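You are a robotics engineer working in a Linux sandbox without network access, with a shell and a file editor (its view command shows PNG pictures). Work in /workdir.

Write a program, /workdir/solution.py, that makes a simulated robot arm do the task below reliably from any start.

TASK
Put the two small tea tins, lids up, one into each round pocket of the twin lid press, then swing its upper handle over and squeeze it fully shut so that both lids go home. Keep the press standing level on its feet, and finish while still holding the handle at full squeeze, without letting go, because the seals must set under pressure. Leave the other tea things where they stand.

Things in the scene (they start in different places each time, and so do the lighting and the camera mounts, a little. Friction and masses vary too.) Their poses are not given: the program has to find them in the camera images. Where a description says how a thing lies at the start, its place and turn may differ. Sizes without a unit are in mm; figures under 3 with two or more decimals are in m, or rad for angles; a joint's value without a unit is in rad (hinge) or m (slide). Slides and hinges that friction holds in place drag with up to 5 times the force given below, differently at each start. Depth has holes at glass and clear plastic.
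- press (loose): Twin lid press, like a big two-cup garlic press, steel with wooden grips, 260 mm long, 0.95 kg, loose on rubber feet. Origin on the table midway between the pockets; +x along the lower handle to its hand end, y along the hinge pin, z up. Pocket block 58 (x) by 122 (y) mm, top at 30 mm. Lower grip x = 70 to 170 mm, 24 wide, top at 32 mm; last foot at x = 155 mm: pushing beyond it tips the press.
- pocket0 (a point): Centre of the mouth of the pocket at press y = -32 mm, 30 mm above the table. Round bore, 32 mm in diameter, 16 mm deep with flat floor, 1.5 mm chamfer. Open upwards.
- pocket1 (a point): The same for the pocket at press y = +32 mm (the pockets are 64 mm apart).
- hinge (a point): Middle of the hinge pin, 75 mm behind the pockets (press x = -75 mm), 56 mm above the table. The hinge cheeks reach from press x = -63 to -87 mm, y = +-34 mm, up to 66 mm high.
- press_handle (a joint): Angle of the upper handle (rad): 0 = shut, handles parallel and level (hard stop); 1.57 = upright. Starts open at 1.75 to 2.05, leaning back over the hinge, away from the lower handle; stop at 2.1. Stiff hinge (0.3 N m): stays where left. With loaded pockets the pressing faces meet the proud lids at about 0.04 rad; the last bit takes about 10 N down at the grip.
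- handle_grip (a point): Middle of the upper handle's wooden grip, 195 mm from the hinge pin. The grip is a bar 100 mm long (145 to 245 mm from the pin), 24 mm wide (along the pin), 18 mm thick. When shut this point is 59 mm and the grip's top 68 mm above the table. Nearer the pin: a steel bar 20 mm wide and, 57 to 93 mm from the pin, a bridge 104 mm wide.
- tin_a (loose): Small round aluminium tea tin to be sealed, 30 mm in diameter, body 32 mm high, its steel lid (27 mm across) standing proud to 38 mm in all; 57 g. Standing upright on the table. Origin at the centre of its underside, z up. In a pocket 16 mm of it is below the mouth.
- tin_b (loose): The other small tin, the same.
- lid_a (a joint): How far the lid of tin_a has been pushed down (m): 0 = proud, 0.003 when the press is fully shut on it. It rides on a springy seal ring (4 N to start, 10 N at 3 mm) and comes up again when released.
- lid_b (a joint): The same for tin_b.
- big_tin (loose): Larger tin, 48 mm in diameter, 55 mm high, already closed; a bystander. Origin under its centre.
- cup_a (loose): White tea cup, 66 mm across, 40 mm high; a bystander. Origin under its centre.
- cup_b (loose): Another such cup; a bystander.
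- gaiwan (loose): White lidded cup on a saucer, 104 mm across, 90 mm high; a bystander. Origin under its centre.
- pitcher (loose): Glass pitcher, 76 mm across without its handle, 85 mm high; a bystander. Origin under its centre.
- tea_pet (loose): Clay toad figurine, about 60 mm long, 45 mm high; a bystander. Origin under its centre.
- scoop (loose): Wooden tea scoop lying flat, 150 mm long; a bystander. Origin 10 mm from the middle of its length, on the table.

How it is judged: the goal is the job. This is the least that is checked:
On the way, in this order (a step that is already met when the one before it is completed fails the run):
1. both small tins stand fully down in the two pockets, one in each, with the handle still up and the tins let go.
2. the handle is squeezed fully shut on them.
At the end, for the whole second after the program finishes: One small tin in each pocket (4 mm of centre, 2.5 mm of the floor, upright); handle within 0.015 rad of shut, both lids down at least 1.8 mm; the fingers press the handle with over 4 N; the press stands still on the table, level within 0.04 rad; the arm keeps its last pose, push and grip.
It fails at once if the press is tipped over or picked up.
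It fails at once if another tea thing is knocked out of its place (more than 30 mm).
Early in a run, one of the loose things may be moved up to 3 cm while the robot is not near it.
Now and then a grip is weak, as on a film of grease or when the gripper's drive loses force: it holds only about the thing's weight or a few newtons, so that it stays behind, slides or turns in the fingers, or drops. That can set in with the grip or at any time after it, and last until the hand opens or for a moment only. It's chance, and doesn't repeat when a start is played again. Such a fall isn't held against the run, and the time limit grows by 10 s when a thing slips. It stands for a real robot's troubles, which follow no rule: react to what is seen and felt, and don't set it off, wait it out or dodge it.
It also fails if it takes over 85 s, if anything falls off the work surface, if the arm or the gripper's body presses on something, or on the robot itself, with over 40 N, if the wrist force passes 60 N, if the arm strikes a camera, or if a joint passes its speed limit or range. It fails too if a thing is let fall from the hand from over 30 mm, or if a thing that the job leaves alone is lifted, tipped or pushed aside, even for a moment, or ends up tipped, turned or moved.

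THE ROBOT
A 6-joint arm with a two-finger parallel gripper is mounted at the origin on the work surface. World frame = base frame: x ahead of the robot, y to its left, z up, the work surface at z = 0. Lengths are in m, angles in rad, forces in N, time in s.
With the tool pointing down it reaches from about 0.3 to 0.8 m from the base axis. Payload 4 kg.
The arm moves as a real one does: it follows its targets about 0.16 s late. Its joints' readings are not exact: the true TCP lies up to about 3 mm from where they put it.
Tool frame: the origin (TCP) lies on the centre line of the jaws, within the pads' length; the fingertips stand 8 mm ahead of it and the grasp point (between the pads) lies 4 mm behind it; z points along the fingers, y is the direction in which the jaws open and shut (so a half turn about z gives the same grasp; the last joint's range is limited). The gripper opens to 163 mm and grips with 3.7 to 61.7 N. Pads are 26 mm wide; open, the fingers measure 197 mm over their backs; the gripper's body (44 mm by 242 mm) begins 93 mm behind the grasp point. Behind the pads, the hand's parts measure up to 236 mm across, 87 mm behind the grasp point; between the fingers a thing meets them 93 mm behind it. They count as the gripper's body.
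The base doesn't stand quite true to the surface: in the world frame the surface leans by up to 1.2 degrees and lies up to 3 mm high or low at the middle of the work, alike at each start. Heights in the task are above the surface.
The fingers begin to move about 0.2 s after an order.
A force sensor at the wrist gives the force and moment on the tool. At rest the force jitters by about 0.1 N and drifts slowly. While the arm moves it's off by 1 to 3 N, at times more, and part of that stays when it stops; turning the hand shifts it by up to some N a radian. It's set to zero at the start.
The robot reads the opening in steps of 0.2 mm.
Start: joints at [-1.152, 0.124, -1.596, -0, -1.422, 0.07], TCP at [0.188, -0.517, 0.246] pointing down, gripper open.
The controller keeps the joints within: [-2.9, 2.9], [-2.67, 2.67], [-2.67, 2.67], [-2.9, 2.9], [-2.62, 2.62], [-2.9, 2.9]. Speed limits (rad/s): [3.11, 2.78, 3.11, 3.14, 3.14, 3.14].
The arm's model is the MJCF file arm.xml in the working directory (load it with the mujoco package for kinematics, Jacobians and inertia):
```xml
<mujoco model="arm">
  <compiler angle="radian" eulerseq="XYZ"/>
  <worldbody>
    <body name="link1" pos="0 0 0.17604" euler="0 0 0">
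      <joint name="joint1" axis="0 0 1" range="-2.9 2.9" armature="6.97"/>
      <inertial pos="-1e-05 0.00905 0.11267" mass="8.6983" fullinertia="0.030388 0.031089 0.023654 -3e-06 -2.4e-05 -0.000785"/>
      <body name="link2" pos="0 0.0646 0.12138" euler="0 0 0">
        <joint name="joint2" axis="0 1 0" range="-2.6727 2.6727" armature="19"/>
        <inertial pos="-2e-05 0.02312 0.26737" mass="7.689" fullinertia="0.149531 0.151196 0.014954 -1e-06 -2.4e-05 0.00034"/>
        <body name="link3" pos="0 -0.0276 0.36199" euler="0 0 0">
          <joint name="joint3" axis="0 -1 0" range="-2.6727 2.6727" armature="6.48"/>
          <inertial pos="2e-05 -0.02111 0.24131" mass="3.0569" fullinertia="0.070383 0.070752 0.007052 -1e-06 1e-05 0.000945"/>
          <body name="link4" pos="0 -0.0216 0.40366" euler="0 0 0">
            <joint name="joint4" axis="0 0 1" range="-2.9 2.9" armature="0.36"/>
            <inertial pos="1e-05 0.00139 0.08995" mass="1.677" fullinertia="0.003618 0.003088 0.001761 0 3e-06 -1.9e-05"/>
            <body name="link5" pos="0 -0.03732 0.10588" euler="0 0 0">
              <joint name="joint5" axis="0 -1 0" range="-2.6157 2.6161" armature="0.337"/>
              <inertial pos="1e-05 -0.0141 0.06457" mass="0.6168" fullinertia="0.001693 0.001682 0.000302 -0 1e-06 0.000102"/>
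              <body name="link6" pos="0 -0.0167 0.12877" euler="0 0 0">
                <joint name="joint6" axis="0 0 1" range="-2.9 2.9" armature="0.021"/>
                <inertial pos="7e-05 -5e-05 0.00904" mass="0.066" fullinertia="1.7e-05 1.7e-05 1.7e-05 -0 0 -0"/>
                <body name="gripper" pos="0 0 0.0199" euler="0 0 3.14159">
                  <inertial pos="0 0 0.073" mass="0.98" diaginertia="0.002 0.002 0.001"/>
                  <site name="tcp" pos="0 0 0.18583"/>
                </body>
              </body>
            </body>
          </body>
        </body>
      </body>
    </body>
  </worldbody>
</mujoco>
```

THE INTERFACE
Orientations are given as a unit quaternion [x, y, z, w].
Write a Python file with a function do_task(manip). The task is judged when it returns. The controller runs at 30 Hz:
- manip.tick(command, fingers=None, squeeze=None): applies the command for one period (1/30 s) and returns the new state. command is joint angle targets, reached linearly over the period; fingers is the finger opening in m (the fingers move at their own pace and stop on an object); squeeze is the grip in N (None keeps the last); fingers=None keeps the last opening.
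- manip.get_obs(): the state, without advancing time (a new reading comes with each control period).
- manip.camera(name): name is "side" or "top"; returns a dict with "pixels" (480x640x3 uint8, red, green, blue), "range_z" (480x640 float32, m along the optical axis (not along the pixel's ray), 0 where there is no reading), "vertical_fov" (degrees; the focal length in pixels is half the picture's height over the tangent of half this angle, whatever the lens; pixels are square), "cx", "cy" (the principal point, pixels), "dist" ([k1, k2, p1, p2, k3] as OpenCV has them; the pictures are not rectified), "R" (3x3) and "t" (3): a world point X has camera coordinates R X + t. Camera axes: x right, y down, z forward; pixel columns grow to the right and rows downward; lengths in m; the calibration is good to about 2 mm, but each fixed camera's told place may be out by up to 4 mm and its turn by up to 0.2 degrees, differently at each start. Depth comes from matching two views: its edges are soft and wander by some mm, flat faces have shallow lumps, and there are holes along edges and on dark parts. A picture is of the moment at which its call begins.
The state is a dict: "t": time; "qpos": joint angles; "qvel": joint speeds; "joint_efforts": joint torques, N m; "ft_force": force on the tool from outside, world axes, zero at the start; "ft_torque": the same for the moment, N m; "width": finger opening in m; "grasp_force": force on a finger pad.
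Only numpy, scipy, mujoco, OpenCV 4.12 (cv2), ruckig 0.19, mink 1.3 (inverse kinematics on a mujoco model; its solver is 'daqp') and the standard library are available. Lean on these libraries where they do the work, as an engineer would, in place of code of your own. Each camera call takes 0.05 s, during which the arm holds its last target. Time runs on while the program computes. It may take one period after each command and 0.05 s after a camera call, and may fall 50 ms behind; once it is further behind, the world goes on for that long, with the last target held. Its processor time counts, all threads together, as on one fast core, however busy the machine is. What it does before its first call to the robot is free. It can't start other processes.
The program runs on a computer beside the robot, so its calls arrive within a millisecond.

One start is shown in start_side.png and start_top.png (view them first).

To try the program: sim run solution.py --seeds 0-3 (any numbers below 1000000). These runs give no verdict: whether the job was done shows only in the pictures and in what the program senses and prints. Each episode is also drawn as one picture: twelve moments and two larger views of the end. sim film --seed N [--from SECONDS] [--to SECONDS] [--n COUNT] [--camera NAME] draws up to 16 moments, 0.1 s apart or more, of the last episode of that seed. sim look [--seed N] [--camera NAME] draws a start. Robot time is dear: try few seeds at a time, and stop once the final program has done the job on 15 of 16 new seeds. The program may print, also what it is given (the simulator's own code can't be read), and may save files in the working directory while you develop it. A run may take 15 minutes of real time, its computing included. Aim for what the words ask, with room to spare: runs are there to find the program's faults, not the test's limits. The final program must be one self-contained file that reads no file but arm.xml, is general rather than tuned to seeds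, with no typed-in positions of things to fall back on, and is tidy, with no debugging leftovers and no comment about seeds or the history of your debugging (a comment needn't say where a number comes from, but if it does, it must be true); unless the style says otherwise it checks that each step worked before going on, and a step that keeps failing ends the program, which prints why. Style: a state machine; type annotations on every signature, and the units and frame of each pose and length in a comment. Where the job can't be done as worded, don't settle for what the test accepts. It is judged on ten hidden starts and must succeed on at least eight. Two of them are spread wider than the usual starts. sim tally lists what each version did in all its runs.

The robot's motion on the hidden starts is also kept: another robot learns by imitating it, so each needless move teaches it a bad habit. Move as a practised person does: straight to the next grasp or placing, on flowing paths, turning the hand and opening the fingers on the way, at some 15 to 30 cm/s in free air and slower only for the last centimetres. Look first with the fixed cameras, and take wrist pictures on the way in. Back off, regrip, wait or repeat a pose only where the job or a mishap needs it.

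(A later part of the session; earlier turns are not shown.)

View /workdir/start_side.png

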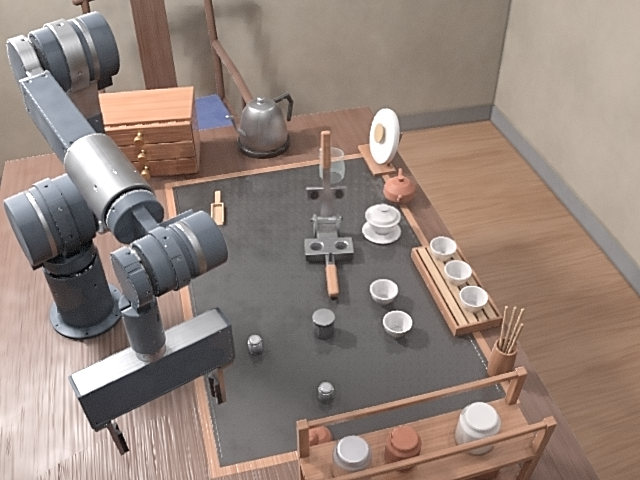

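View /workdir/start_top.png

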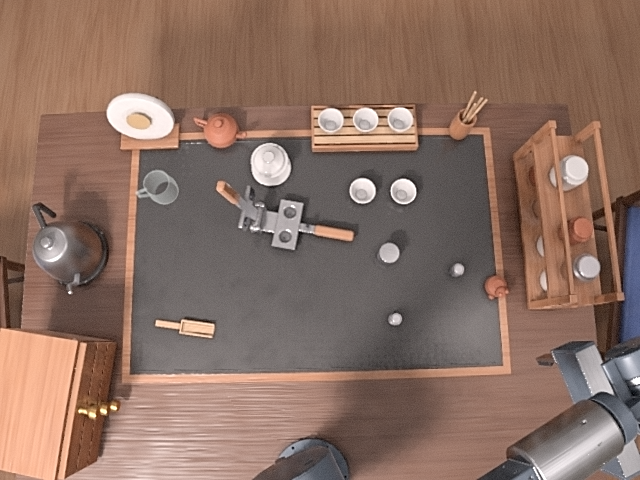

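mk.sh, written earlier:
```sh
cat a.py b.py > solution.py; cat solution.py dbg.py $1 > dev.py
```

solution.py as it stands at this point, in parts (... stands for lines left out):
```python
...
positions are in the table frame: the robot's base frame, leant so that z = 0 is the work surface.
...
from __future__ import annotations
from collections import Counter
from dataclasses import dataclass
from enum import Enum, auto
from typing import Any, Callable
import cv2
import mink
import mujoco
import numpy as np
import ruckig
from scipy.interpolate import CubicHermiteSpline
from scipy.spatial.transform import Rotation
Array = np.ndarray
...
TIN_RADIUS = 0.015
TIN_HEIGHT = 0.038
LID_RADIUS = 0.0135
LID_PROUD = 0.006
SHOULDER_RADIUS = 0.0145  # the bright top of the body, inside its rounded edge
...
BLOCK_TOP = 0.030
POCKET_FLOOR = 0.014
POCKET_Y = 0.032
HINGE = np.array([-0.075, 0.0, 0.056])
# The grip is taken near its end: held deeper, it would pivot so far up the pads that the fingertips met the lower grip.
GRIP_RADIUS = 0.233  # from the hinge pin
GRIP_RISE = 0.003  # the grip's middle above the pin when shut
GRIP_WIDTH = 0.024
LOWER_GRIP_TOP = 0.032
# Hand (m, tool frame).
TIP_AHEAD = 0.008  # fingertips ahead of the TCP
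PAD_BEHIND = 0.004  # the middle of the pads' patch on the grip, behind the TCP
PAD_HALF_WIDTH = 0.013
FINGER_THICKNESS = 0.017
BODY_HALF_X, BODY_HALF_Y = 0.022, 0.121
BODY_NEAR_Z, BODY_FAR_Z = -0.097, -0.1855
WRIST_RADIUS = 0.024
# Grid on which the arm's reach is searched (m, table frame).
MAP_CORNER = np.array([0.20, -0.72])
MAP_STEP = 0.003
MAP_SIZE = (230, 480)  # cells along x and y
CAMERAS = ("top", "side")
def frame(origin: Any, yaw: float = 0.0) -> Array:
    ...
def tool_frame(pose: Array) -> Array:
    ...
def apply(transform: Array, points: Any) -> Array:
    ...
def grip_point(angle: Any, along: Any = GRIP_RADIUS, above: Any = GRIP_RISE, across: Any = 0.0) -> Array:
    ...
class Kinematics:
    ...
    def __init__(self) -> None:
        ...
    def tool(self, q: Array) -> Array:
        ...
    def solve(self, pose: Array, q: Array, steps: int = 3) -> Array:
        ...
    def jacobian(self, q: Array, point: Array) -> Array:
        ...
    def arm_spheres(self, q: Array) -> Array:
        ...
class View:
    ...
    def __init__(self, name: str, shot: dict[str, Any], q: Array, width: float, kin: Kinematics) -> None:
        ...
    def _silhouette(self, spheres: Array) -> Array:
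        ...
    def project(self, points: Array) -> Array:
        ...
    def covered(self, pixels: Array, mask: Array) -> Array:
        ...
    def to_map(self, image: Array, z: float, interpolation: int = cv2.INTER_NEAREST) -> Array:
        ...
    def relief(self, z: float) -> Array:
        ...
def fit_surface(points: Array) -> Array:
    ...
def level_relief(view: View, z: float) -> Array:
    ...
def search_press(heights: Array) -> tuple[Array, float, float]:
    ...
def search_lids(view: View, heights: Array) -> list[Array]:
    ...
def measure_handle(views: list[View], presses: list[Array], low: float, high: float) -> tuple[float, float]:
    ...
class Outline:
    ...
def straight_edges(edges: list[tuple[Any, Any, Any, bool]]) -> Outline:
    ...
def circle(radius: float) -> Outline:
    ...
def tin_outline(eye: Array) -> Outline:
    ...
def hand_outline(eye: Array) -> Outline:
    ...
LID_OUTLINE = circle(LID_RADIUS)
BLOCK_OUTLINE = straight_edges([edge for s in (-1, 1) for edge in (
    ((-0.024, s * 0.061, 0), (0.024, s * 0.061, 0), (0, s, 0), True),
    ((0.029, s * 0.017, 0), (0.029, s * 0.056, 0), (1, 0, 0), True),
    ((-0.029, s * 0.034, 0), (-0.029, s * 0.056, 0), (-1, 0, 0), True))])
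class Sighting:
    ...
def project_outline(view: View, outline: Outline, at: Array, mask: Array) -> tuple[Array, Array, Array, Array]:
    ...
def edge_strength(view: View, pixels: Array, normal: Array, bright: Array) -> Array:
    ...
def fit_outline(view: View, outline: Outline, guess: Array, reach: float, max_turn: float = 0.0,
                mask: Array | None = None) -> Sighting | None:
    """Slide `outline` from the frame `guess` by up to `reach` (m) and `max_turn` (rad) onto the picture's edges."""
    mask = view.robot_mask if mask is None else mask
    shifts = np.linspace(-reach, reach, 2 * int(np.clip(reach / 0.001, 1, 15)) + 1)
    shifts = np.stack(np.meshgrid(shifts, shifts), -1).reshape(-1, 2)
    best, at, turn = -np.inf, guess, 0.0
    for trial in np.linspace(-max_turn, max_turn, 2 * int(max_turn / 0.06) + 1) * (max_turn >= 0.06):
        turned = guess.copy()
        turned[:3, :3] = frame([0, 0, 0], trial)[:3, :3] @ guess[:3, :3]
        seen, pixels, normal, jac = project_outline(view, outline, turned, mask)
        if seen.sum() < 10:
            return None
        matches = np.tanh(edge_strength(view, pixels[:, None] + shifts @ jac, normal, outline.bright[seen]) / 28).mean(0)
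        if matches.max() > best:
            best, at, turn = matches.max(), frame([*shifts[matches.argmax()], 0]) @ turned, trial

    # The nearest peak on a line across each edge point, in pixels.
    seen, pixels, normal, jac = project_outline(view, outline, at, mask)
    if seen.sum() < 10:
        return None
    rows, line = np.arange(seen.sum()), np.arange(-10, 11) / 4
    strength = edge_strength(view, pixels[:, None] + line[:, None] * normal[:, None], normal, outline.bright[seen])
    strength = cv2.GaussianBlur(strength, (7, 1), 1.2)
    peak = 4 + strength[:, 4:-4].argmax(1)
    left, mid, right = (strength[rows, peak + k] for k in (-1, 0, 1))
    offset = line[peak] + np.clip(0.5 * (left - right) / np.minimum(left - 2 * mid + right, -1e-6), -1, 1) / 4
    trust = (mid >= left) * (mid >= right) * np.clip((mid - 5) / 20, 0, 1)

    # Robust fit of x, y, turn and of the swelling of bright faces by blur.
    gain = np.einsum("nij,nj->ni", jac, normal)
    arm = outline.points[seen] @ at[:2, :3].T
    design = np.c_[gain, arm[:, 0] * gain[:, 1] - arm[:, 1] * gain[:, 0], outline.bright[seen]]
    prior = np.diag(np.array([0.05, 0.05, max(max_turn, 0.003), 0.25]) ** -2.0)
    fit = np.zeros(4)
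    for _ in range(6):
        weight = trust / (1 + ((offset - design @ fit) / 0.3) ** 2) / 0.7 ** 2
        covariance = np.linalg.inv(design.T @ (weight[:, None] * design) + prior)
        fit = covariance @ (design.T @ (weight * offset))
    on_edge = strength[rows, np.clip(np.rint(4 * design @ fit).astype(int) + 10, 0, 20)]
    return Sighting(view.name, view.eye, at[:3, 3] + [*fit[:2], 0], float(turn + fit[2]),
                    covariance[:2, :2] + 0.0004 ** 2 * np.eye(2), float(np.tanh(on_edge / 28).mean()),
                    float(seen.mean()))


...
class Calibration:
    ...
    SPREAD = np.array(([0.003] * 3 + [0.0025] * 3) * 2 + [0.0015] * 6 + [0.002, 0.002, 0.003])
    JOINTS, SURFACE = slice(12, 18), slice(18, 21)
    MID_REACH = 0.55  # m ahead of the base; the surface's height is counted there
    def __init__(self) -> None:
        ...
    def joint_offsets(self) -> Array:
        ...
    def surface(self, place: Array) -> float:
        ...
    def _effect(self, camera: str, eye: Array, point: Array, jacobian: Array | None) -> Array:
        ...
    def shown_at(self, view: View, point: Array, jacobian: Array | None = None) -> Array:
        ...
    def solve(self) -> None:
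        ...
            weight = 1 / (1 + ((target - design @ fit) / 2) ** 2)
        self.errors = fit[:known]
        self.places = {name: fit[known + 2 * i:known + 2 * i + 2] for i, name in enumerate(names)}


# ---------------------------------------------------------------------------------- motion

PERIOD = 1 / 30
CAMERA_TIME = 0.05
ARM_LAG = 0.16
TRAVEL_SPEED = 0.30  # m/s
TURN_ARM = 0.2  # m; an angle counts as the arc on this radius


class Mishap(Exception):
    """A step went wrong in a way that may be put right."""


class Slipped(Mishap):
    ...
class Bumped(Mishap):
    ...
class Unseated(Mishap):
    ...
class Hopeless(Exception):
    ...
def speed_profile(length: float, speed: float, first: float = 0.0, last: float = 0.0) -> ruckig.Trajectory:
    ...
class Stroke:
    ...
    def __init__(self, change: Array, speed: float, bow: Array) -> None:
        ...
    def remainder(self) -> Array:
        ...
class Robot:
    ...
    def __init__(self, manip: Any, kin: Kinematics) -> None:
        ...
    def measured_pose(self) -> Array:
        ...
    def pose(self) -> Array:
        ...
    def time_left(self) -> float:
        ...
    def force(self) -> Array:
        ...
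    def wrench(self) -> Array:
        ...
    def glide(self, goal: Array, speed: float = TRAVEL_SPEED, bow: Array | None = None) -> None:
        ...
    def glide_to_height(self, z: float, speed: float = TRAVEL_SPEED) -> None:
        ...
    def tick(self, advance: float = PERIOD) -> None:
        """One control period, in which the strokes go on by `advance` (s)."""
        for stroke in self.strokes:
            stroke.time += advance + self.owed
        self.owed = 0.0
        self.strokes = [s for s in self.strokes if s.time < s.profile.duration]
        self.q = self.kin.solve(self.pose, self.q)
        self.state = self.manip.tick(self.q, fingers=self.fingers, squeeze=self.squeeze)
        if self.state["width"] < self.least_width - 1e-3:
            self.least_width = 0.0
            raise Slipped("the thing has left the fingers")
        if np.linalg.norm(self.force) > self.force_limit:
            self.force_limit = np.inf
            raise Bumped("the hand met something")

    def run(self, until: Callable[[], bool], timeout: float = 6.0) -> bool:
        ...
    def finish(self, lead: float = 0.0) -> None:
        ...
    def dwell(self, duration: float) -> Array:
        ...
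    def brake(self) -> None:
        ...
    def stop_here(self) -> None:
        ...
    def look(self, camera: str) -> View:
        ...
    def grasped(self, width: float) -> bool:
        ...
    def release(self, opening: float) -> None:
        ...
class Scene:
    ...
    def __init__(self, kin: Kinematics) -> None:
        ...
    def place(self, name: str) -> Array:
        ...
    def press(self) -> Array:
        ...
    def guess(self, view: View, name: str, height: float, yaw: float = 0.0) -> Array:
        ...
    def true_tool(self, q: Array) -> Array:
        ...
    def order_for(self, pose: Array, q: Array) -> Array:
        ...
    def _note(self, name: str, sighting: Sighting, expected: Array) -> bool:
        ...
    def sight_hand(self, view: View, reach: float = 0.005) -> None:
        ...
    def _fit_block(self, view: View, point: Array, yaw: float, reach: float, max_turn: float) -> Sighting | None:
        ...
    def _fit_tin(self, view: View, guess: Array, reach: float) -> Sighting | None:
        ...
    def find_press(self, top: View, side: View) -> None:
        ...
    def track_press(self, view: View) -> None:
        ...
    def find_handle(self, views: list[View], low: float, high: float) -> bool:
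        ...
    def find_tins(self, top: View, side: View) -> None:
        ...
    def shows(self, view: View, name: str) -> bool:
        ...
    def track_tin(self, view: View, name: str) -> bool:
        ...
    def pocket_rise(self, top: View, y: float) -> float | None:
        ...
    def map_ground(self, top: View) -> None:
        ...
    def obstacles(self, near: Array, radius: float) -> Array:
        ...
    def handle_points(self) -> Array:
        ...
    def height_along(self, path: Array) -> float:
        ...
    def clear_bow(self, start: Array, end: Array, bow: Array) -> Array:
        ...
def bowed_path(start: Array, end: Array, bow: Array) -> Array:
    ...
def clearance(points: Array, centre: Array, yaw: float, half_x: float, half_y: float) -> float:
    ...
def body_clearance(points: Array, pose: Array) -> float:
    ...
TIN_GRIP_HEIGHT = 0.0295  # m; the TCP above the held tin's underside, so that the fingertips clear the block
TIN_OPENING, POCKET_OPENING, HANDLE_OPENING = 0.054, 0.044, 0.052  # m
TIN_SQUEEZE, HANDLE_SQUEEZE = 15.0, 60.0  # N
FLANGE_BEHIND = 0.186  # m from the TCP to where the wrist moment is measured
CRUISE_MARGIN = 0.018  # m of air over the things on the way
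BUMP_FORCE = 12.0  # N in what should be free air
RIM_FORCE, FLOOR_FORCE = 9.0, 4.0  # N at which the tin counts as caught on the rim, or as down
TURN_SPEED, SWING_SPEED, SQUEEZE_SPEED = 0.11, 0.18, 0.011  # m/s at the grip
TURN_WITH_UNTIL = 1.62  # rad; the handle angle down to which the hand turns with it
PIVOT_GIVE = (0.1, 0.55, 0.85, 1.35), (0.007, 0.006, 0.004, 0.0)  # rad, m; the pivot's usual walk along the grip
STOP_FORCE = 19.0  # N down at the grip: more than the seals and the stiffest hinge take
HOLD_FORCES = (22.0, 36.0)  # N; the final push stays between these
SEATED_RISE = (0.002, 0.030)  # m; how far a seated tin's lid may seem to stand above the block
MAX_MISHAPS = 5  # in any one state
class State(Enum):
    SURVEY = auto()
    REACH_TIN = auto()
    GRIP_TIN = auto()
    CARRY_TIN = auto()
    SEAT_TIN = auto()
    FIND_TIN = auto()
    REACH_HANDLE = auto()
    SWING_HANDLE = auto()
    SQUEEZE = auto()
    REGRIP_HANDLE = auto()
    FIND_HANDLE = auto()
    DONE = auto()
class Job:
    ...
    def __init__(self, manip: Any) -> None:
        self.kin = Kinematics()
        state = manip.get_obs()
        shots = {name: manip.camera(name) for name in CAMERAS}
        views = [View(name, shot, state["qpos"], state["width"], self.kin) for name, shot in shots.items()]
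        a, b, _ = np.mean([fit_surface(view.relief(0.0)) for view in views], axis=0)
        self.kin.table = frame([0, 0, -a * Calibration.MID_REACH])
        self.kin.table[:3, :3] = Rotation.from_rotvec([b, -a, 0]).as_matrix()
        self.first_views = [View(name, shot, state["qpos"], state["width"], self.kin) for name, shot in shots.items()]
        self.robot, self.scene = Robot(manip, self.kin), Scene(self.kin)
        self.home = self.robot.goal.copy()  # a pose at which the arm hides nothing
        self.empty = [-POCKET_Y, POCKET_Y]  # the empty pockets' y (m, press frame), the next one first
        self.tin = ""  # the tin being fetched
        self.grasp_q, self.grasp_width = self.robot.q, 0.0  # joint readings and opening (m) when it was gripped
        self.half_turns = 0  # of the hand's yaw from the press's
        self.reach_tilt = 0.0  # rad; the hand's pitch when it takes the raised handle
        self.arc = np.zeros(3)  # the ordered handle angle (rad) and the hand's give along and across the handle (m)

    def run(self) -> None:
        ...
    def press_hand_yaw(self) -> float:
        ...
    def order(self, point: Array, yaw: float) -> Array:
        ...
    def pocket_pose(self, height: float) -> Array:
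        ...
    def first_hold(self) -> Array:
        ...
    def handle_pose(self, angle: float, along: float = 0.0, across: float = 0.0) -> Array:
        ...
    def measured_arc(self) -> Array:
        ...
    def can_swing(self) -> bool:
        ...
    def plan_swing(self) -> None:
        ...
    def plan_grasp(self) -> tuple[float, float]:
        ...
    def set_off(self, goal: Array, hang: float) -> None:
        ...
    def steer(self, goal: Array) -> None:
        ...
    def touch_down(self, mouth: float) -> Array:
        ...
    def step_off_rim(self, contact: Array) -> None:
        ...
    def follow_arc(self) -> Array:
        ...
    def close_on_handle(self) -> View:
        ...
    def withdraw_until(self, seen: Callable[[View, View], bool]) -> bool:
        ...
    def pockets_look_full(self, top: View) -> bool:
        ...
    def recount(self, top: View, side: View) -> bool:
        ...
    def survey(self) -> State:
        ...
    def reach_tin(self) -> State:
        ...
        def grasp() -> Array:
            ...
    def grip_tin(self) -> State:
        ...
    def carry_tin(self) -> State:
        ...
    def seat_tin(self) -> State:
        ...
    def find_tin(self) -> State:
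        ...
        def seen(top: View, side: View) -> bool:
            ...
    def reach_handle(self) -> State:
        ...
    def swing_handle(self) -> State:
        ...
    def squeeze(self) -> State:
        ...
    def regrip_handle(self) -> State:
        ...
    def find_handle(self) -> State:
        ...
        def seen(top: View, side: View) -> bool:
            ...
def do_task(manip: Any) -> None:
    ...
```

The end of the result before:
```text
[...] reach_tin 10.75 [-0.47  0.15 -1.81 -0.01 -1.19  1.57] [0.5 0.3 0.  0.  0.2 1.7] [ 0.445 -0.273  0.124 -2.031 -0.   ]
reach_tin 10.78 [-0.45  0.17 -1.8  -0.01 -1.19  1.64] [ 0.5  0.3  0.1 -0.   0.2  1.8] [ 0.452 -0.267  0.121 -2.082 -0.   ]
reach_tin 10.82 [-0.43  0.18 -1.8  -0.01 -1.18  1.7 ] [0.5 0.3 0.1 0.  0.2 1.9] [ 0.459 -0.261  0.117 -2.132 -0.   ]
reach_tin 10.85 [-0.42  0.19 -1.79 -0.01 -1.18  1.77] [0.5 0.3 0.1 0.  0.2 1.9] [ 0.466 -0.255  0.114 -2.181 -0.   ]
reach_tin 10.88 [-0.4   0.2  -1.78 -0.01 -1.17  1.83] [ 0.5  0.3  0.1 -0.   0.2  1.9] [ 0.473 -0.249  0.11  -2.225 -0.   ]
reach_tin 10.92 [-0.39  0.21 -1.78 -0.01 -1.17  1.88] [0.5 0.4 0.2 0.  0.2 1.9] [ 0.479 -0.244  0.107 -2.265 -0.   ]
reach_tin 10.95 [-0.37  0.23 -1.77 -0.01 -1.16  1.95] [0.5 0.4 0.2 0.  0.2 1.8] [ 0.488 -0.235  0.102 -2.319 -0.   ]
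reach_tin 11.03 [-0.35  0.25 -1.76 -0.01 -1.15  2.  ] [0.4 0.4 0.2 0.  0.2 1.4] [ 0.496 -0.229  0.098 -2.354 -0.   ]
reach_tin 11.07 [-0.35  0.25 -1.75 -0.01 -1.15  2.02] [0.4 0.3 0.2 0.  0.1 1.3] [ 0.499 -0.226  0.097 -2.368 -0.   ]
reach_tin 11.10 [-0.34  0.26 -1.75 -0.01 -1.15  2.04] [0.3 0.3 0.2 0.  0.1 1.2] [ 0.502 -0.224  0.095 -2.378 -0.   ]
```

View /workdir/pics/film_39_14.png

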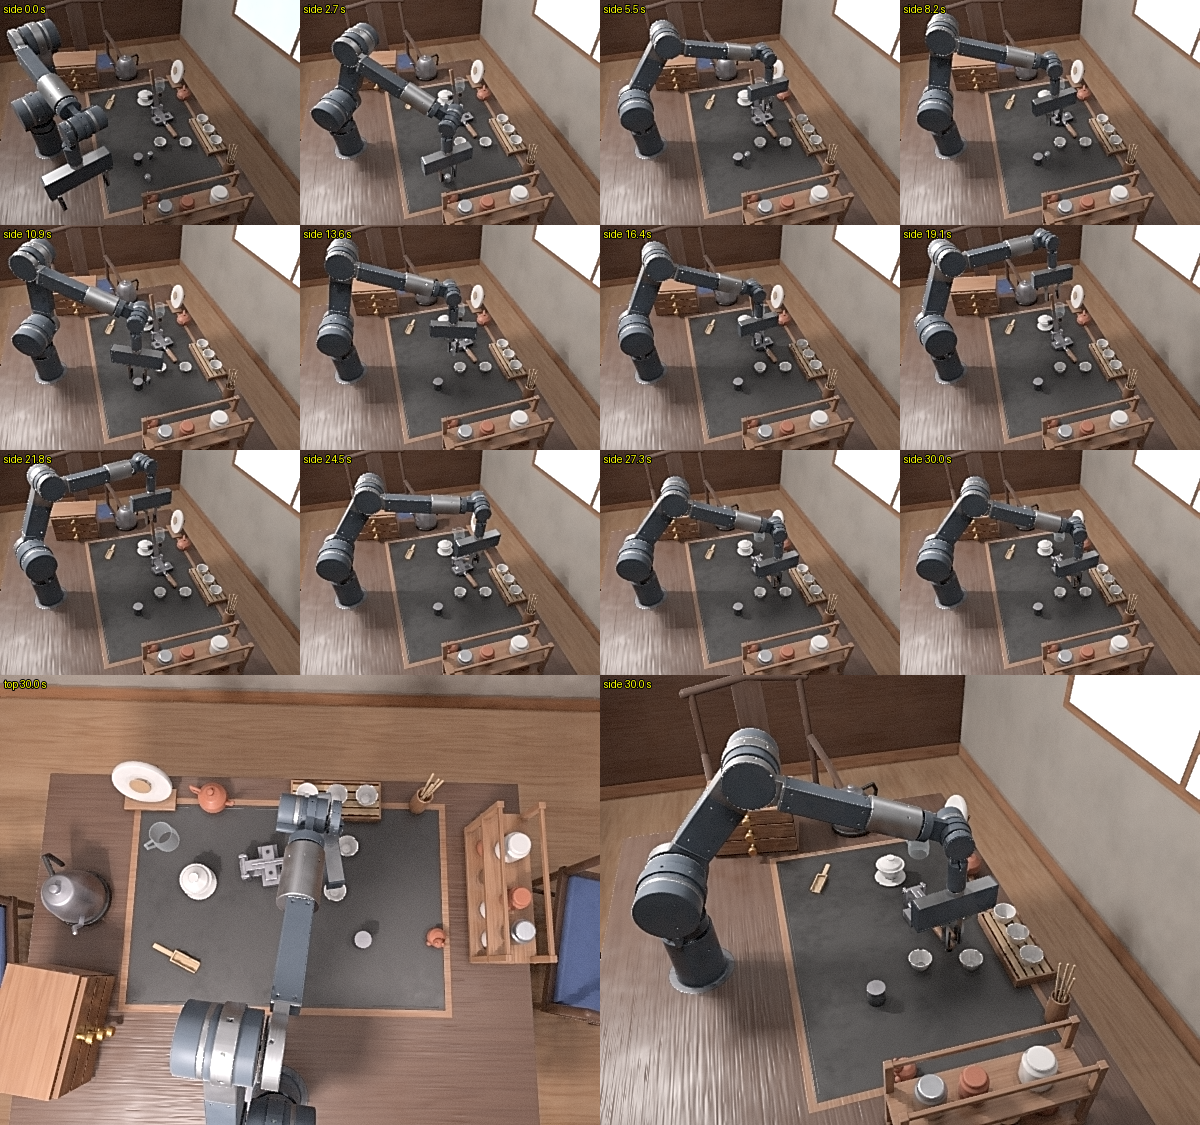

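```bash
cd /workdir && python - <<'E'
s=open('b.py').read()
s=s.replace("""        for stroke in self.strokes:
            stroke.time += advance + self.owed
        self.owed = 0.0
""","""        advance, self.owed = advance + self.owed, 0.0
        for stroke in self.strokes:
            stroke.time += advance
""")
s=s.replace("""        self.q = self.kin.solve(self.pose, self.q)
""","""        step = JOINT_SPEED * max(advance, PERIOD)
        self.q = np.clip(self.kin.solve(self.pose, self.q), self.q - step, self.q + step)
""")
s=s.replace("TURN_ARM = 0.2","JOINT_SPEED = 2.1  # rad/s, at most\nTURN_ARM = 0.2")
s=s.replace("PERIOD = 1 / 30\nCAMERA_TIME = 0.05\nARM_LAG = 0.16","PERIOD = 1 / 30  # s\nCAMERA_TIME = 0.05  # s\nARM_LAG = 0.16  # s")
open('b.py','w').write(s)
E
sh mk.sh; python -m pyflakes solution.py 2>&1 | head; awk 'length>120{print FILENAME": "FNR": "length}' solution.py; python - <<'E'
import ast,re
src=open('solution.py').read();t=ast.parse(src)
for n in ast.walk(t):
    if isinstance(n,ast.FunctionDef):
        if n.returns is None or any(a.annotation is None and a.arg!='self' for a in n.args.args): print('ann',n.name)
        if not n.name.startswith('__') and len(re.findall(r'\b'+n.name+r'\b',src))<2: print('unused',n.name)
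for c in set(re.findall(r'\b[A-Z][A-Z_]{2,}\b',src))|{'Counter','dataclass','Callable','auto'}:
    if len(re.findall(r'\b'+c+r'\b',src))<2: print('const',c)
E
sed -n '1,30p;/# Poses/,/# Moves/p;/# States/,$p' c.py
```

```text
solution.py: 379: 121
solution.py: 972: 121
unused do_task
const INTER_NEAREST
const INTER_CUBIC
const BORDER_CONSTANT
const INTER_AREA
const ZYX
const MORPH_OPEN
# ---------------------------------------------------------------------------------- the job

TIN_GRIP_HEIGHT = 0.0295  # m; the TCP above the held tin's underside, so that the fingertips clear the block
TIN_OPENING, POCKET_OPENING, HANDLE_OPENING = 0.054, 0.044, 0.052  # m
TIN_SQUEEZE, HANDLE_SQUEEZE = 15.0, 60.0  # N
FLANGE_BEHIND = 0.186  # m from the TCP to where the wrist moment is measured
CRUISE_MARGIN = 0.018  # m of air over the things on the way
BUMP_FORCE = 12.0  # N in what should be free air
RIM_FORCE, FLOOR_FORCE = 9.0, 4.0  # N at which the tin counts as caught on the rim, or as down
TURN_SPEED, SWING_SPEED, SQUEEZE_SPEED = 0.11, 0.18, 0.011  # m/s at the grip
TURN_WITH_UNTIL = 1.62  # rad; the handle angle down to which the hand turns with it
PIVOT_GIVE = (0.1, 0.55, 0.85, 1.35), (0.007, 0.006, 0.004, 0.0)  # rad, m; the pivot's usual walk along the grip
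STOP_FORCE = 19.0  # N down at the grip: more than the seals and the stiffest hinge take
HOLD_FORCES = (22.0, 36.0)  # N; the final push stays between these
SEATED_RISE = (0.002, 0.030)  # m; how far a seated tin's lid may seem to stand above the block
MAX_MISHAPS = 5  # in any one state


class State(Enum):
    SURVEY = auto()
    REACH_TIN = auto()
    GRIP_TIN = auto()
    CARRY_TIN = auto()
    SEAT_TIN = auto()
    FIND_TIN = auto()
    REACH_HANDLE = auto()
    SWING_HANDLE = auto()
    SQUEEZE = auto()
    REGRIP_HANDLE = auto()
    FIND_HANDLE = auto()
    # Poses.

    @property
    def press_hand_yaw(self) -> float:
        """The hand's yaw (rad) at the press: jaws along the hinge pin."""
        return self.scene.press_yaw + np.pi * self.half_turns

    def order(self, point: Array, yaw: float) -> Array:
        """The pose to order for the TCP to come to `point` (m)."""
        return self.scene.order_for(np.r_[point, yaw, 0], self.robot.q)

    def pocket_pose(self, height: float) -> Array:
        """The pose to order for the held tin's underside to be `height` (m) above the table, over the next pocket."""
        in_hand = apply(np.linalg.inv(self.scene.true_tool(self.grasp_q)), self.scene.place(self.tin)) * [1, 0, 1]
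        if self.grasp_width - self.robot.state["width"] > 0.0018:  # it has slid down and hangs by its lid
            in_hand[2] = TIN_HEIGHT + TIP_AHEAD - LID_PROUD / 2
        to_tin = apply(tool_frame(np.r_[0, 0, 0, self.press_hand_yaw, 0]), in_hand)
        return self.order(apply(self.scene.press, [0, self.empty[0], height]) - to_tin, self.press_hand_yaw)

    def first_hold(self) -> Array:
        """Where to take the grip, in the terms of `handle_pose`: a raised one towards its back, a low one deep."""
        angle = self.scene.handle_angle
        return np.array([max(angle + np.interp(angle, (0.8, 1.3), (-0.02, 0.02)), 0), -np.interp(angle, *PIVOT_GIVE), 0])

    def handle_pose(self, angle: float, along: float = 0.0, across: float = 0.0) -> Array:
        """The pose to order for holding the grip at `angle` (rad), giving way `along` and `across` it (m).

        While the handle leans back, a push alone would make the press skid. So at first the hand turns
        with the handle, which lets the pads carry the hinge's drag as a moment. Later it comes upright.
        """
        start, tilt = self.first_hold()[0], self.reach_tilt
        pitch = np.interp(angle, (0.1, TURN_WITH_UNTIL), (0.0, tilt))
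        if start > TURN_WITH_UNTIL:
            turned = tilt + 1.05 * (start - TURN_WITH_UNTIL)
            pitch = CubicHermiteSpline((0.1, TURN_WITH_UNTIL - 0.3, TURN_WITH_UNTIL, start),
                                       (0.0, turned + 0.13, turned, tilt), (0.0, 0.0, -1.05, -1.05))(max(angle, 0.1))
        pose = np.r_[0, 0, 0, self.press_hand_yaw, pitch * (-1) ** self.half_turns]
        pads = apply(self.scene.press, grip_point(angle, GRIP_RADIUS + along, GRIP_RISE, across))
        pose[:3] = pads + PAD_BEHIND * tool_frame(pose)[:3, 2]
        return self.scene.order_for(pose, self.robot.q)

    def measured_arc(self) -> Array:
        """Where the pads truly are, in the terms of `handle_pose`."""
        pads = apply(self.scene.true_tool(self.robot.state["qpos"]), [0, 0, -PAD_BEHIND])
        x, y, z = apply(np.linalg.inv(self.scene.press), pads) - HINGE
        return np.array([np.arctan2(z, x) - GRIP_RISE / GRIP_RADIUS, np.hypot(x, z) - GRIP_RADIUS, y])

    def can_swing(self) -> bool:
        """Whether the whole swing lies within reach and well within the joints' ranges."""
        q = self.robot.q
        first = self.handle_pose(0.0)
        for share in (0.25, 0.5, 0.75):
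            q = self.kin.solve(self.robot.goal + share * (first - self.robot.goal), q, 6)
        for angle in np.linspace(0, self.first_hold()[0], 7):
            pose = self.handle_pose(angle)
            q = self.kin.solve(pose, q, 10)
            margin = np.abs(q[:, None] - self.kin.model.jnt_range).min()  # rad
            if np.abs(self.kin.tool(q) - tool_frame(pose)).max() > 1e-3 or margin < 0.15:
                return False
        return True

    def plan_swing(self) -> None:
        """Choose the least tilt and then the least turn of the hand with which the swing can be made."""
        turns = (self.robot.goal[3] - self.scene.press_yaw) / np.pi
        for tilt in (0.0, 0.2, 0.4):
            for half_turns in sorted({int(np.floor(turns)), int(np.ceil(turns))}, key=lambda n: abs(n - turns)):
                self.reach_tilt, self.half_turns = tilt, half_turns
                if self.can_swing():
                    return
        raise Hopeless("the handle's swing is out of reach")

    def plan_grasp(self) -> tuple[float, float]:
        """Yaw (rad) for gripping the tin, and the room (m) that it leaves the fingers.

        It keeps the hand clear of the tin's neighbours and, as far as may be, at the yaw needed at the press.
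        """
        if self.tin in self.scene.perched:
            return self.press_hand_yaw, 0.0
        tin, here = self.scene.place(self.tin), self.robot.goal
        near = self.scene.obstacles(tin, 0.09)
        near = near[np.linalg.norm(near[:, :2] - tin[:2], axis=1) > TIN_RADIUS + 0.011]
        around = np.r_[self.scene.obstacles(tin, 0.2), self.scene.handle_points()]
        bearing = np.arctan2(tin[1], tin[0])
        yaws = self.press_hand_yaw + np.linspace(-2.0, 2.0, 33)
        span = TIN_OPENING / 2 + FINGER_THICKNESS
        fingers = np.array([clearance(near, tin, yaw, PAD_HALF_WIDTH, span) for yaw in yaws])
        body = np.array([body_clearance(around, np.r_[tin + [0, 0, TIN_GRIP_HEIGHT], yaw]) for yaw in yaws])
        cost = (np.abs(yaws - self.press_hand_yaw) + 0.5 * np.abs(yaws - here[3]) + 100 * (np.abs(bearing - yaws) > 2.7)
                + np.interp(fingers, (-0.02, 0.008, 0.02), (40, 3.6, 0))
                + np.interp(body, (-0.02, 0.015, 0.035), (60, 4, 0)))
        return yaws[cost.argmin()], fingers[cost.argmin()]

    # Moves.
    # States.

    def survey(self) -> State:
        """Find press, handle, tins and obstacles before anything moves."""
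        scene = self.scene
        top, side = self.first_views or [self.robot.look(name) for name in CAMERAS]
        self.first_views = []
        scene.find_press(top, side)
        for view in (side, top):
            scene.sight_hand(view, 0.014)
        if not scene.find_handle([top, side], 1.65, 2.15):
            raise Mishap("the handle is not to be seen")
        scene.find_tins(top, side)
        if len(scene.tins) < 2:
            raise Mishap(f"{len(scene.tins)} of the 2 tins found")
        del scene.tins[2:]
        scene.map_ground(top)
        self.plan_swing()
        tins_y = np.mean([apply(np.linalg.inv(scene.press), scene.place(name))[1] for name in scene.tins])
        self.empty.sort(key=lambda y: y * tins_y)
        return State.REACH_TIN

    def reach_tin(self) -> State:
        """Bring the open fingers around the nearest tin, looking again on the way in case things were moved."""
        robot, scene = self.robot, self.scene
        self.tin = scene.tins[0]
        if self.tin not in scene.perched:
            self.tin = min(scene.tins, key=lambda name: np.linalg.norm(scene.place(name)[:2] - robot.goal[:2]))
        yaw, _ = self.plan_grasp()

        def grasp() -> Array:
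            return self.order(scene.place(self.tin) + [0, 0, TIN_GRIP_HEIGHT], yaw)

        self.set_off(grasp(), TIP_AHEAD)
        robot.fingers = TIN_OPENING
        robot.finish(1.0)
        top = robot.look("top")
        scene.sight_hand(top)
        scene.map_ground(top)
        if scene.shows(top, self.tin) and not scene.track_tin(top, self.tin):
            raise Mishap("the tin is not where it was")
        robot.tick()
        yaw, room = self.plan_grasp()
        self.steer(grasp())
        robot.finish(0.4)
        side = robot.look("side")
        scene.sight_hand(side)
        if scene.shows(side, self.tin):
            scene.track_tin(side, self.tin)
        self.steer(grasp())
        robot.finish(0.25)
        if room < 0.008:  # so slowly that a finger that meets something stops in time
            robot.fingers = POCKET_OPENING
            robot.glide_to_height(min(robot.goal[2], scene.height_along(grasp()[None, :2]) + TIP_AHEAD))
            robot.finish(0.1)
        robot.glide(grasp(), 0.025 if room < 0.008 else 0.13)
        robot.finish()
        return State.GRIP_TIN

    def grip_tin(self) -> State:
        """Close on the tin; while the fingers move, sight the hand and look at the press."""
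        robot, scene = self.robot, self.scene
        robot.fingers, robot.squeeze = 0.0, TIN_SQUEEZE
        robot.dwell(0.1)
        views = []
        for name in CAMERAS:
            views.append(robot.look(name))
            scene.sight_hand(views[-1])
            scene.track_press(views[-1])
        scene.find_handle(views, 1.65, 2.15)
        scene.map_ground(views[0])
        if not robot.grasped(2 * TIN_RADIUS):
            raise Mishap("no tin between the fingers")
        self.grasp_q, self.grasp_width, robot.least_width = robot.state["qpos"], robot.state["width"], 0.022
        return State.CARRY_TIN

    def carry_tin(self) -> State:
        """Carry the tin to just above its pocket, sighting hand and press once more on arrival."""
        robot, scene = self.robot, self.scene
        self.set_off(self.pocket_pose(BLOCK_TOP), TIN_GRIP_HEIGHT)
        robot.finish(0.9)
        scene.track_press(robot.look("top"))
        self.steer(self.pocket_pose(BLOCK_TOP))
        robot.finish(0.2)
        robot.glide(self.pocket_pose(BLOCK_TOP + 0.007), 0.10)
        robot.finish(0.4)
        for name in CAMERAS:
            view = robot.look(name)
            scene.sight_hand(view)
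            scene.track_press(view)
        self.steer(self.pocket_pose(BLOCK_TOP))
        robot.finish(0.1)
        return State.SEAT_TIN

    def seat_tin(self) -> State:
        """Lower the tin to the pocket's floor and let go. If it catches on the rim, feel where and step away."""
        robot = self.robot
        robot.force_limit = np.inf
        mouth = self.pocket_pose(BLOCK_TOP)[2]
        for _ in range(5):
            free = self.touch_down(mouth)
            if robot.goal[2] < mouth - 0.005:
                break
            contact = robot.dwell(0.2) - free
            if contact[2] > 3.0:
                self.step_off_rim(contact)
        else:
            robot.release(POCKET_OPENING)
            raise Mishap("the tin doesn't go down in its pocket")
        robot.goal[2] += 0.0015
        robot.release(POCKET_OPENING)
        self.scene.tins.remove(self.tin)
        self.empty.pop(0)
        if self.empty:
            top = robot.look("top")
            if self.scene.shows(top, self.scene.tins[0]):
                self.scene.track_tin(top, self.scene.tins[0])
            self.scene.map_ground(top)
        return State.REACH_TIN if self.empty else State.REACH_HANDLE

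    def find_tin(self) -> State:
        """Stop and find the tin that was missed or lost. One that is still held is lifted clear and carried on."""
        robot, scene = self.robot, self.scene
        robot.brake()
        if robot.least_width:
            robot.glide_to_height(robot.goal[2] + 0.03)
            robot.finish()
            return State.CARRY_TIN
        robot.release(TIN_OPENING)
        robot.glide_to_height(max(robot.goal[2], 0.065))

        def seen(top: View, side: View) -> bool:
            left_behind = self.tin in scene.tins and scene.shows(side, self.tin) and scene.track_tin(side, self.tin)
            return left_behind or self.recount(top, side)

        if not self.withdraw_until(seen):
            raise Hopeless("a tin is missing, or lies on its side")
        return State.REACH_TIN if self.empty else State.REACH_HANDLE

    def reach_handle(self) -> State:
        """Slide the open fingers over the grip and close them, with a last look at the pockets."""
        robot, scene = self.robot, self.scene
        self.arc = self.first_hold()
        grasp = self.handle_pose(*self.arc)
        aside = abs(apply(np.linalg.inv(scene.press), robot.goal[:3])[1]) > POCKET_Y + 0.008
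        height = max(grasp[2] + 0.05, 0.16) if aside else grasp[2]  # from the side the way leads over the handle
        if robot.goal[2] < height:
            robot.glide_to_height(height)
            robot.run(lambda: robot.pose[2] > height - (0.06 if aside else 0.16))
        robot.fingers, robot.force_limit = HANDLE_OPENING, BUMP_FORCE
        robot.glide(np.r_[grasp[:2], robot.goal[2], grasp[3:]], 0.22)
        robot.finish(0.25)
        robot.glide(grasp, 0.15)
        robot.finish(0.05)
        top = self.close_on_handle()
        if scene.handle_angle > 1.6 and not (self.pockets_look_full(top) or self.pockets_look_full(robot.look("top"))):
            robot.release(HANDLE_OPENING)
            robot.glide(np.r_[apply(scene.press, [0.02, 0, 0])[:2], robot.goal[2:]])
            robot.finish()
            raise Unseated("a tin is not down in its pocket")
        return State.SWING_HANDLE

    def swing_handle(self) -> State:
        """Swing the handle onto the lids: slowly while the hand turns with it, then pivoting between the pads.

        The hand also leans along the handle, which presses the feet down against the hinge's drag.
        """
        robot, start = self.robot, self.arc[0]
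        end = 0.005 if start > 1.3 else 0.09  # rad; a low handle's angle is poorly seen
        legs = [(end, SWING_SPEED, 0.0, SQUEEZE_SPEED)] if start > end + 0.02 else []  # rad, then speeds in m/s
        if start > TURN_WITH_UNTIL:
            legs = [(TURN_WITH_UNTIL - 0.1, TURN_SPEED, 0.0, TURN_SPEED), (end, SWING_SPEED, TURN_SPEED, SQUEEZE_SPEED)]
        self.arc[1] -= 0.0015 * (start > 1.0)
        robot.force_limit = 36.0
        for end, *speeds in legs:
            start = self.arc[0]
            profile = speed_profile((start - end) * GRIP_RADIUS, *speeds)
            for time in np.arange(PERIOD, profile.duration, PERIOD):
                ordered = start - profile.at_time(time)[0][0] / GRIP_RADIUS
                self.arc[1] += np.diff(np.interp((self.arc[0], ordered), *PIVOT_GIVE))[0]
                self.arc[0] = ordered
                along, across, _ = self.follow_arc()
                angle, give, _ = self.measured_arc()
                lean = np.interp(angle, (0.6, 1.2, 1.55, 1.8, 2.05), (0, 6, 15, 15, 8))  # N
                self.arc[1:] += PERIOD * np.array([0.0005 * (along - lean), 0.0004 * across])
                if abs(give) > 0.014:
                    raise Mishap("the press or the grip has slid")
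        return State.SQUEEZE

    def squeeze(self) -> State:
        """Press the handle onto its stop, and check that it is down and that the push holds."""
        robot = self.robot
        robot.force_limit = 48.0
        low, high = HOLD_FORCES
        on_stop, steady = False, 0.0  # s
        for _ in range(round(7 / PERIOD)):
            along, across, push = self.follow_arc()
            angle = self.measured_arc()[0]
            if grip_point(angle)[2] - PAD_BEHIND - TIP_AHEAD < LOWER_GRIP_TOP + 0.001:
                raise Slipped("the fingers slid down the grip")
            if push > STOP_FORCE and not on_stop:
                on_stop = True
                self.arc[0] += ARM_LAG * SQUEEZE_SPEED / GRIP_RADIUS
            speed = 0.0005 * (np.clip(push, low + 4, high - 4) - push) if on_stop else SQUEEZE_SPEED
            self.arc += PERIOD * np.array([-speed / GRIP_RADIUS, 0.0003 * along, 0.0003 * across])
            steady = steady + PERIOD if low < push < high else 0.0
            if steady > 0.4:
                if angle > 0.035:
                    raise Mishap("the handle stops short of shut")
                print(f"{robot.state['t']:.1f} s: holding the handle shut with {push:.0f} N")
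                return State.DONE
        raise Slipped("the push doesn't hold")

    def regrip_handle(self) -> State:
        """Take a new hold on the nearly shut handle, where its grip lies when shut or a little above."""
        robot = self.robot
        robot.stop_here()
        robot.release(HANDLE_OPENING)
        self.arc = np.array([0.025, -PIVOT_GIVE[1][0], self.measured_arc()[2]])
        robot.glide(self.handle_pose(*self.arc), 0.1)
        robot.finish()
        self.close_on_handle()
        return State.SQUEEZE

    def find_handle(self) -> State:
        """Let go, rise clear of the handle and see where it stands."""
        robot, scene = self.robot, self.scene
        robot.brake()
        lowest = np.clip(self.measured_arc()[0] - 0.15, 0.0, 1.65)
        robot.release(HANDLE_OPENING)
        robot.glide(np.r_[robot.goal[:2], min(robot.goal[2] + 0.15, 0.33), robot.goal[3], 0])

        def seen(top: View, side: View) -> bool:
            for view in (top, side):
                scene.track_press(view)
            return scene.find_handle([top, side], lowest, 2.15)

        if not self.withdraw_until(seen):
            raise Hopeless("the handle is not to be seen")
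        return State.REACH_HANDLE


def do_task(manip: Any) -> None:
    """Do the job, or print why it can't be done."""
    try:
        Job(manip).run()
    except Hopeless as reason:
        print(f"Stopped: {reason}")
```

```bash
cd /workdir && cat > vis.py <<'E'
import pickle,glob
from solution import *
for f in sorted(glob.glob('data/r*.pkl')):
    try: d=pickle.load(open(f,'rb'))
    except Exception: continue
    S=d['shots'];k=Kinematics();k.table=d['table'];sc=Scene(k);sc.cal.errors=d['errors'];sc.cal.places=d['places'];out=[]
    for i,(t,n,o,c) in enumerate(S):
        if t=='reach_tin':
            g=[x for x in S[i:] if x[0]=='grip_tin']
            if not g: continue
            p=k.tool(g[0][2]['qpos'])[:2,3];name=min(d['places'],key=lambda m:np.linalg.norm(d['places'][m]-p))
            v=View(n,c,o['qpos'],o['width'],k)
            out.append('%s@%.1f d%.0f %s'%(n[0],o['t'],np.linalg.norm(v.tool[:2,3]-p)*100,'Y' if sc.shows(v,name) else 'n'))
    print(f[6:11],*out,sep=' | ')
E
python vis.py
```

```text
21364 | t@0.9 d22 Y | s@1.5 d6 Y | t@8.7 d26 Y | s@9.3 d8 Y
27870 | t@1.0 d24 Y | s@1.7 d7 n | t@8.7 d25 Y | s@9.3 d8 Y
3116.
31554
36572 | t@1.2 d23 Y | s@1.8 d7 Y | t@11.8 d26 Y | s@12.4 d8 Y
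39577 | t@1.3 d19 Y | t@1.9 d10 Y | s@2.4 d7 n | t@10.1 d25 Y | s@10.7 d7 Y
39617
48483 | t@1.3 d23 Y | s@1.9 d7 n | t@9.4 d26 Y | s@10.3 d1 Y | t@12.8 d1 n | s@12.9 d1 n
53837 | t@1.0 d23 Y | s@1.6 d6 n | t@10.4 d26 Y | s@11.0 d8 Y
54414 | t@1.0 d22 Y | s@1.6 d6 n | t@8.9 d26 Y | s@9.5 d8 Y
56732 | t@10.3 d24 Y | s@10.9 d7 n
76043 | t@1.3 d24 Y | s@1.9 d8 n | t@4.2 d0 n | s@4.4 d1 Y
77305 | t@1.1 d23 Y | s@1.6 d7 n | t@7.8 d26 Y | s@8.4 d7 Y
91471 | t@1.3 d24 Y | s@1.9 d7 Y | t@5.0 d13 n | s@5.7 d6 Y | t@12.0 d25 Y | s@13.2 d0 Y
```

```bash
cd /workdir && python - <<'E'
s=open('c.py').read()
s=s.replace("""        side = robot.look("side")
        scene.sight_hand(side)
        if scene.shows(side, self.tin):
            scene.track_tin(side, self.tin)
""","""        tin = scene.place(self.tin)
        view = robot.look(min(CAMERAS, key=lambda name: (self.eyes[name] - tin)[:2] @ (robot.pose[:3] - tin)[:2]))
        scene.sight_hand(view)
        if scene.shows(view, self.tin):
            scene.track_tin(view, self.tin)
""")
s=s.replace('''        """Bring the open fingers around the nearest tin, looking again on the way in case things were moved."""
''','''        """Bring the open fingers around the nearest tin, looking again on the way in case things were moved.

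        The last look is with the camera that faces the coming hand across the tin.
        """
''')
s=s.replace("""        self.robot, self.scene = Robot(""","""        self.eyes = {view.name: view.eye for view in self.first_views}  # the cameras' places (m)
        self.robot, self.scene = Robot(""")
s=s.replace("""        return np.array([max(angle + np.interp(angle, (0.8, 1.3), (-0.02, 0.02)), 0), -np.interp(angle, *PIVOT_GIVE), 0])
""","""        lead = np.interp(angle, (0.8, 1.3), (-0.02, 0.02))  # rad
        return np.array([max(angle + lead, 0), -np.interp(angle, *PIVOT_GIVE), 0])
""")
s=s.replace("""        While the handle leans back, a push alone would make the press skid. So at first the hand turns
        with the handle, which lets""","""        While the handle leans back, a push alone would make the press skid. So at first the hand turns with the
        handle, which lets""")
s=s.replace("""        if room < 0.008:  # so slowly that a finger that meets something stops in time
            robot.fingers = POCKET_OPENING
""","""        speed = 0.13  # m/s
        if room < 0.008:  # go in narrow, and so slowly that a finger that meets something stops in time
            robot.fingers, speed = POCKET_OPENING, 0.025
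""").replace("robot.glide(grasp(), 0.025 if room < 0.008 else 0.13)","robot.glide(grasp(), speed)")
s=s.replace("self.arc[1] -= 0.0015 * (start > 1.0)","self.arc[1] -= 0.0015 * (start > 1.0)  # m; the lean begins at once")
s=s.replace("# rad; a low handle's angle is poorly seen","# rad; a handle that was taken low may stop early")
open('c.py','w').write(s)
s=open('a.py').read()
s=s.replace("""        matches = np.tanh(edge_strength(view, pixels[:, None] + shifts @ jac, normal, outline.bright[seen]) / 28).mean(0)
""","""        strength = edge_strength(view, pixels[:, None] + shifts @ jac, normal, outline.bright[seen])
        matches = np.tanh(strength / 28).mean(0)
""")
s=s.replace("PAD_BEHIND = 0.004  # the middle of the pads' patch on the grip, behind the TCP","PAD_BEHIND = 0.004  # the grasp point, behind the TCP")
open('a.py','w').write(s)
E
sh mk.sh; awk 'length>120{print FNR": "length}' solution.py; sim run dev.py --seeds 15-18; python vis.py | tail -20
```

```text
seed 15: ran (28.32 s, 0.22 s of it while the program computed)
  peaks (forces smoothed over 0.04 s; joint_speed as a share of its limit): {'wrist_N': 30.26, 'joint_speed': 0.46}
  printed:
    3.0 s, GRIP_TIN: no tin between the fingers
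      touch depth 18.6 w 28.5>28.5 lat [0.3 0.1] Flat 1.6
      touch depth 16.5 w 28.5>28.5 lat [0.1 0. ] Flat 1.2
    25.9 s: holding the handle shut with 29 N
    DONE
    survey@0.1 reach_tin@0.1 grip_tin@2.5 find_tin@3.0 reach_tin@4.5 grip_tin@5.9 carry_tin@6.3 seat_tin@9.6 reach_tin@11.5 grip_tin@14.0 carry_tin@14.4 seat_tin@17.2 reach_handle@18.9 swing_handle@21.0 squeeze@24.2 end 25.9
      swing F max 19.7 med 12.3 arc [-47.6  10.3  -3.9] meas [-32.1   6.8  -0.6] rises [-8, -14, 27, 21] turns 0 th 1.93 F [-5.8 -2.7 28.7] press [529.1 213.9] -1.45
      1s later [-3.9 -2.4 30.2] 0.02343 59.96855914592743
      slid [ 1.3 -0.5  0. ] -0.013 0.99
    data/r32248.pkl
seed 16: ran (23.91 s, 0.28 s of it while the program computed)
  peaks (forces smoothed over 0.04 s; joint_speed as a share of its limit): {'wrist_N': 28.26, 'joint_speed': 0.28}
  printed:
      touch depth 15.8 w 28.4>28.4 lat [0.  0.1] Flat 1.8
      touch depth 15.5 w 28.5>28.5 lat [0. 0.] Flat 1.2
    21.4 s: holding the handle shut with 27 N
    DONE
    survey@0.1 reach_tin@0.1 grip_tin@2.2 carry_tin@2.6 seat_tin@5.5 reach_tin@7.2 grip_tin@9.5 carry_tin@9.9 seat_tin@12.6 reach_handle@14.2 swing_handle@16.2 squeeze@19.5 end 21.4
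      swing F max 18.7 med 11.9 arc [-58.9   9.6  -3.9] meas [-44.1   6.9   0.1] rises [17, 20] turns 0 th 1.94 F [-5.4 -1.3 27. ] press [564.3  86.5] -1.49
      1s later [-3.9 -1.4 28.2] 0.02343 59.940712451934814
      slid [-0.5  0.5  0. ] -0.006 0.98
    data/r30004.pkl
seed 17: ran (23.52 s, 0.29 s of it while the program computed)
  peaks (forces smoothed over 0.04 s; joint_speed as a share of its limit): {'wrist_N': 26.96, 'joint_speed': 0.31}
  printed:
      touch depth 16.2 w 28.5>28.5 lat [0.1 0.2] Flat 1.1
      touch depth 16.6 w 28.5>28.5 lat [0.1 0. ] Flat 1.2
    21.1 s: holding the handle shut with 27 N
    DONE
    survey@0.1 reach_tin@0.1 grip_tin@2.1 carry_tin@2.5 seat_tin@5.6 reach_tin@7.3 grip_tin@9.8 carry_tin@10.2 seat_tin@12.9 reach_handle@14.6 swing_handle@16.6 squeeze@19.5 end 21.1
      swing F max 17.8 med 10.2 arc [-36.5   7.5  -3.4] meas [-27.2   6.8  -1.5] rises [19, 18] turns 0 th 1.82 F [-5.1  0.5 26.8] press [543.   84.6] -1.65
      1s later [-4.7  0.6 26.8] 0.023595 59.97719407081604
      slid [0.5 0.2 0. ] -0.003 0.92
    data/r53783.pkl
seed 18: ran (25.2 s, 0.22 s of it while the program computed)
  peaks (forces smoothed over 0.04 s; joint_speed as a share of its limit): {'wrist_N': 43.43, 'joint_speed': 0.43}
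  printed:
      touch depth 17.1 w 28.5>28.5 lat [0.1 0.2] Flat 1.7
      touch depth 16.7 w 28.5>28.5 lat [0.1 0. ] Flat 1.6
    20.1 s, SQUEEZE: the handle stops short of shut
    22.8 s: holding the handle shut with 23 N
    DONE
    survey@0.1 reach_tin@0.1 grip_tin@2.6 carry_tin@3.1 seat_tin@5.6 reach_tin@7.3 grip_tin@9.4 carry_tin@9.8 seat_tin@12.1 reach_handle@13.8 swing_handle@15.9 squeeze@19.4 regrip_handle@20.1 squeeze@21.2 end 22.8
      swing F max 31.7 med 11.4 arc [-14.4  -3.7  -3.4] meas [ 2.2 -6.8 -0.4] rises [24, 21] turns 0 th 2.05 F [-6.1 -4.5 23.3] press [481.1  85.8] -2.17
      1s later [-5.2 -4.6 23.6] 0.022605 60.07741889807676
      slid [-0.6  0.2  0. ] 0.008 0.96
    data/r78520.pkl
seed 15 drawn, picture: /workdir/pics/film_43_15.png
seed 16 drawn, picture: /workdir/pics/film_43_16.png
seed 17 drawn, picture: /workdir/pics/film_43_17.png
seed 18 drawn, picture: /workdir/pics/film_43_18.png
4 run
21364 | t@0.9 d22 Y | s@1.5 d6 Y | t@8.7 d26 Y | s@9.3 d8 Y
27870 | t@1.0 d24 Y | s@1.7 d7 n | t@8.7 d25 Y | s@9.3 d8 Y
30004 | t@0.8 d20 Y | t@1.4 d6 Y | t@8.0 d25 Y | s@8.6 d8 Y
3116.
31554
32248 | t@4.5 d4 n | t@5.1 d4 n | t@12.6 d25 Y | s@13.2 d8 Y
36572 | t@1.2 d23 Y | s@1.8 d7 Y | t@11.8 d26 Y | s@12.4 d8 Y
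39577 | t@1.3 d19 Y | t@1.9 d10 Y | s@2.4 d7 n | t@10.1 d25 Y | s@10.7 d7 Y
39617
48483 | t@1.3 d23 Y | s@1.9 d7 n | t@9.4 d26 Y | s@10.3 d1 Y | t@12.8 d1 n | s@12.9 d1 n
53783 | t@0.7 d18 Y | t@1.3 d6 Y | t@8.3 d26 Y | s@8.9 d7 Y
53837 | t@1.0 d23 Y | s@1.6 d6 n | t@10.4 d26 Y | s@11.0 d8 Y
54414 | t@1.0 d22 Y | s@1.6 d6 n | t@8.9 d26 Y | s@9.5 d8 Y
56732 | t@10.3 d24 Y | s@10.9 d7 n
76043 | t@1.3 d24 Y | s@1.9 d8 n | t@4.2 d0 n | s@4.4 d1 Y
77305 | t@1.1 d23 Y | s@1.6 d7 n | t@7.8 d26 Y | s@8.4 d7 Y
78520 | t@1.2 d23 Y | t@1.8 d7 n | t@8.0 d25 Y | s@8.6 d8 Y
91471 | t@1.3 d24 Y | s@1.9 d7 Y | t@5.0 d13 n | s@5.7 d6 Y | t@12.0 d25 Y | s@13.2 d0 Y
```

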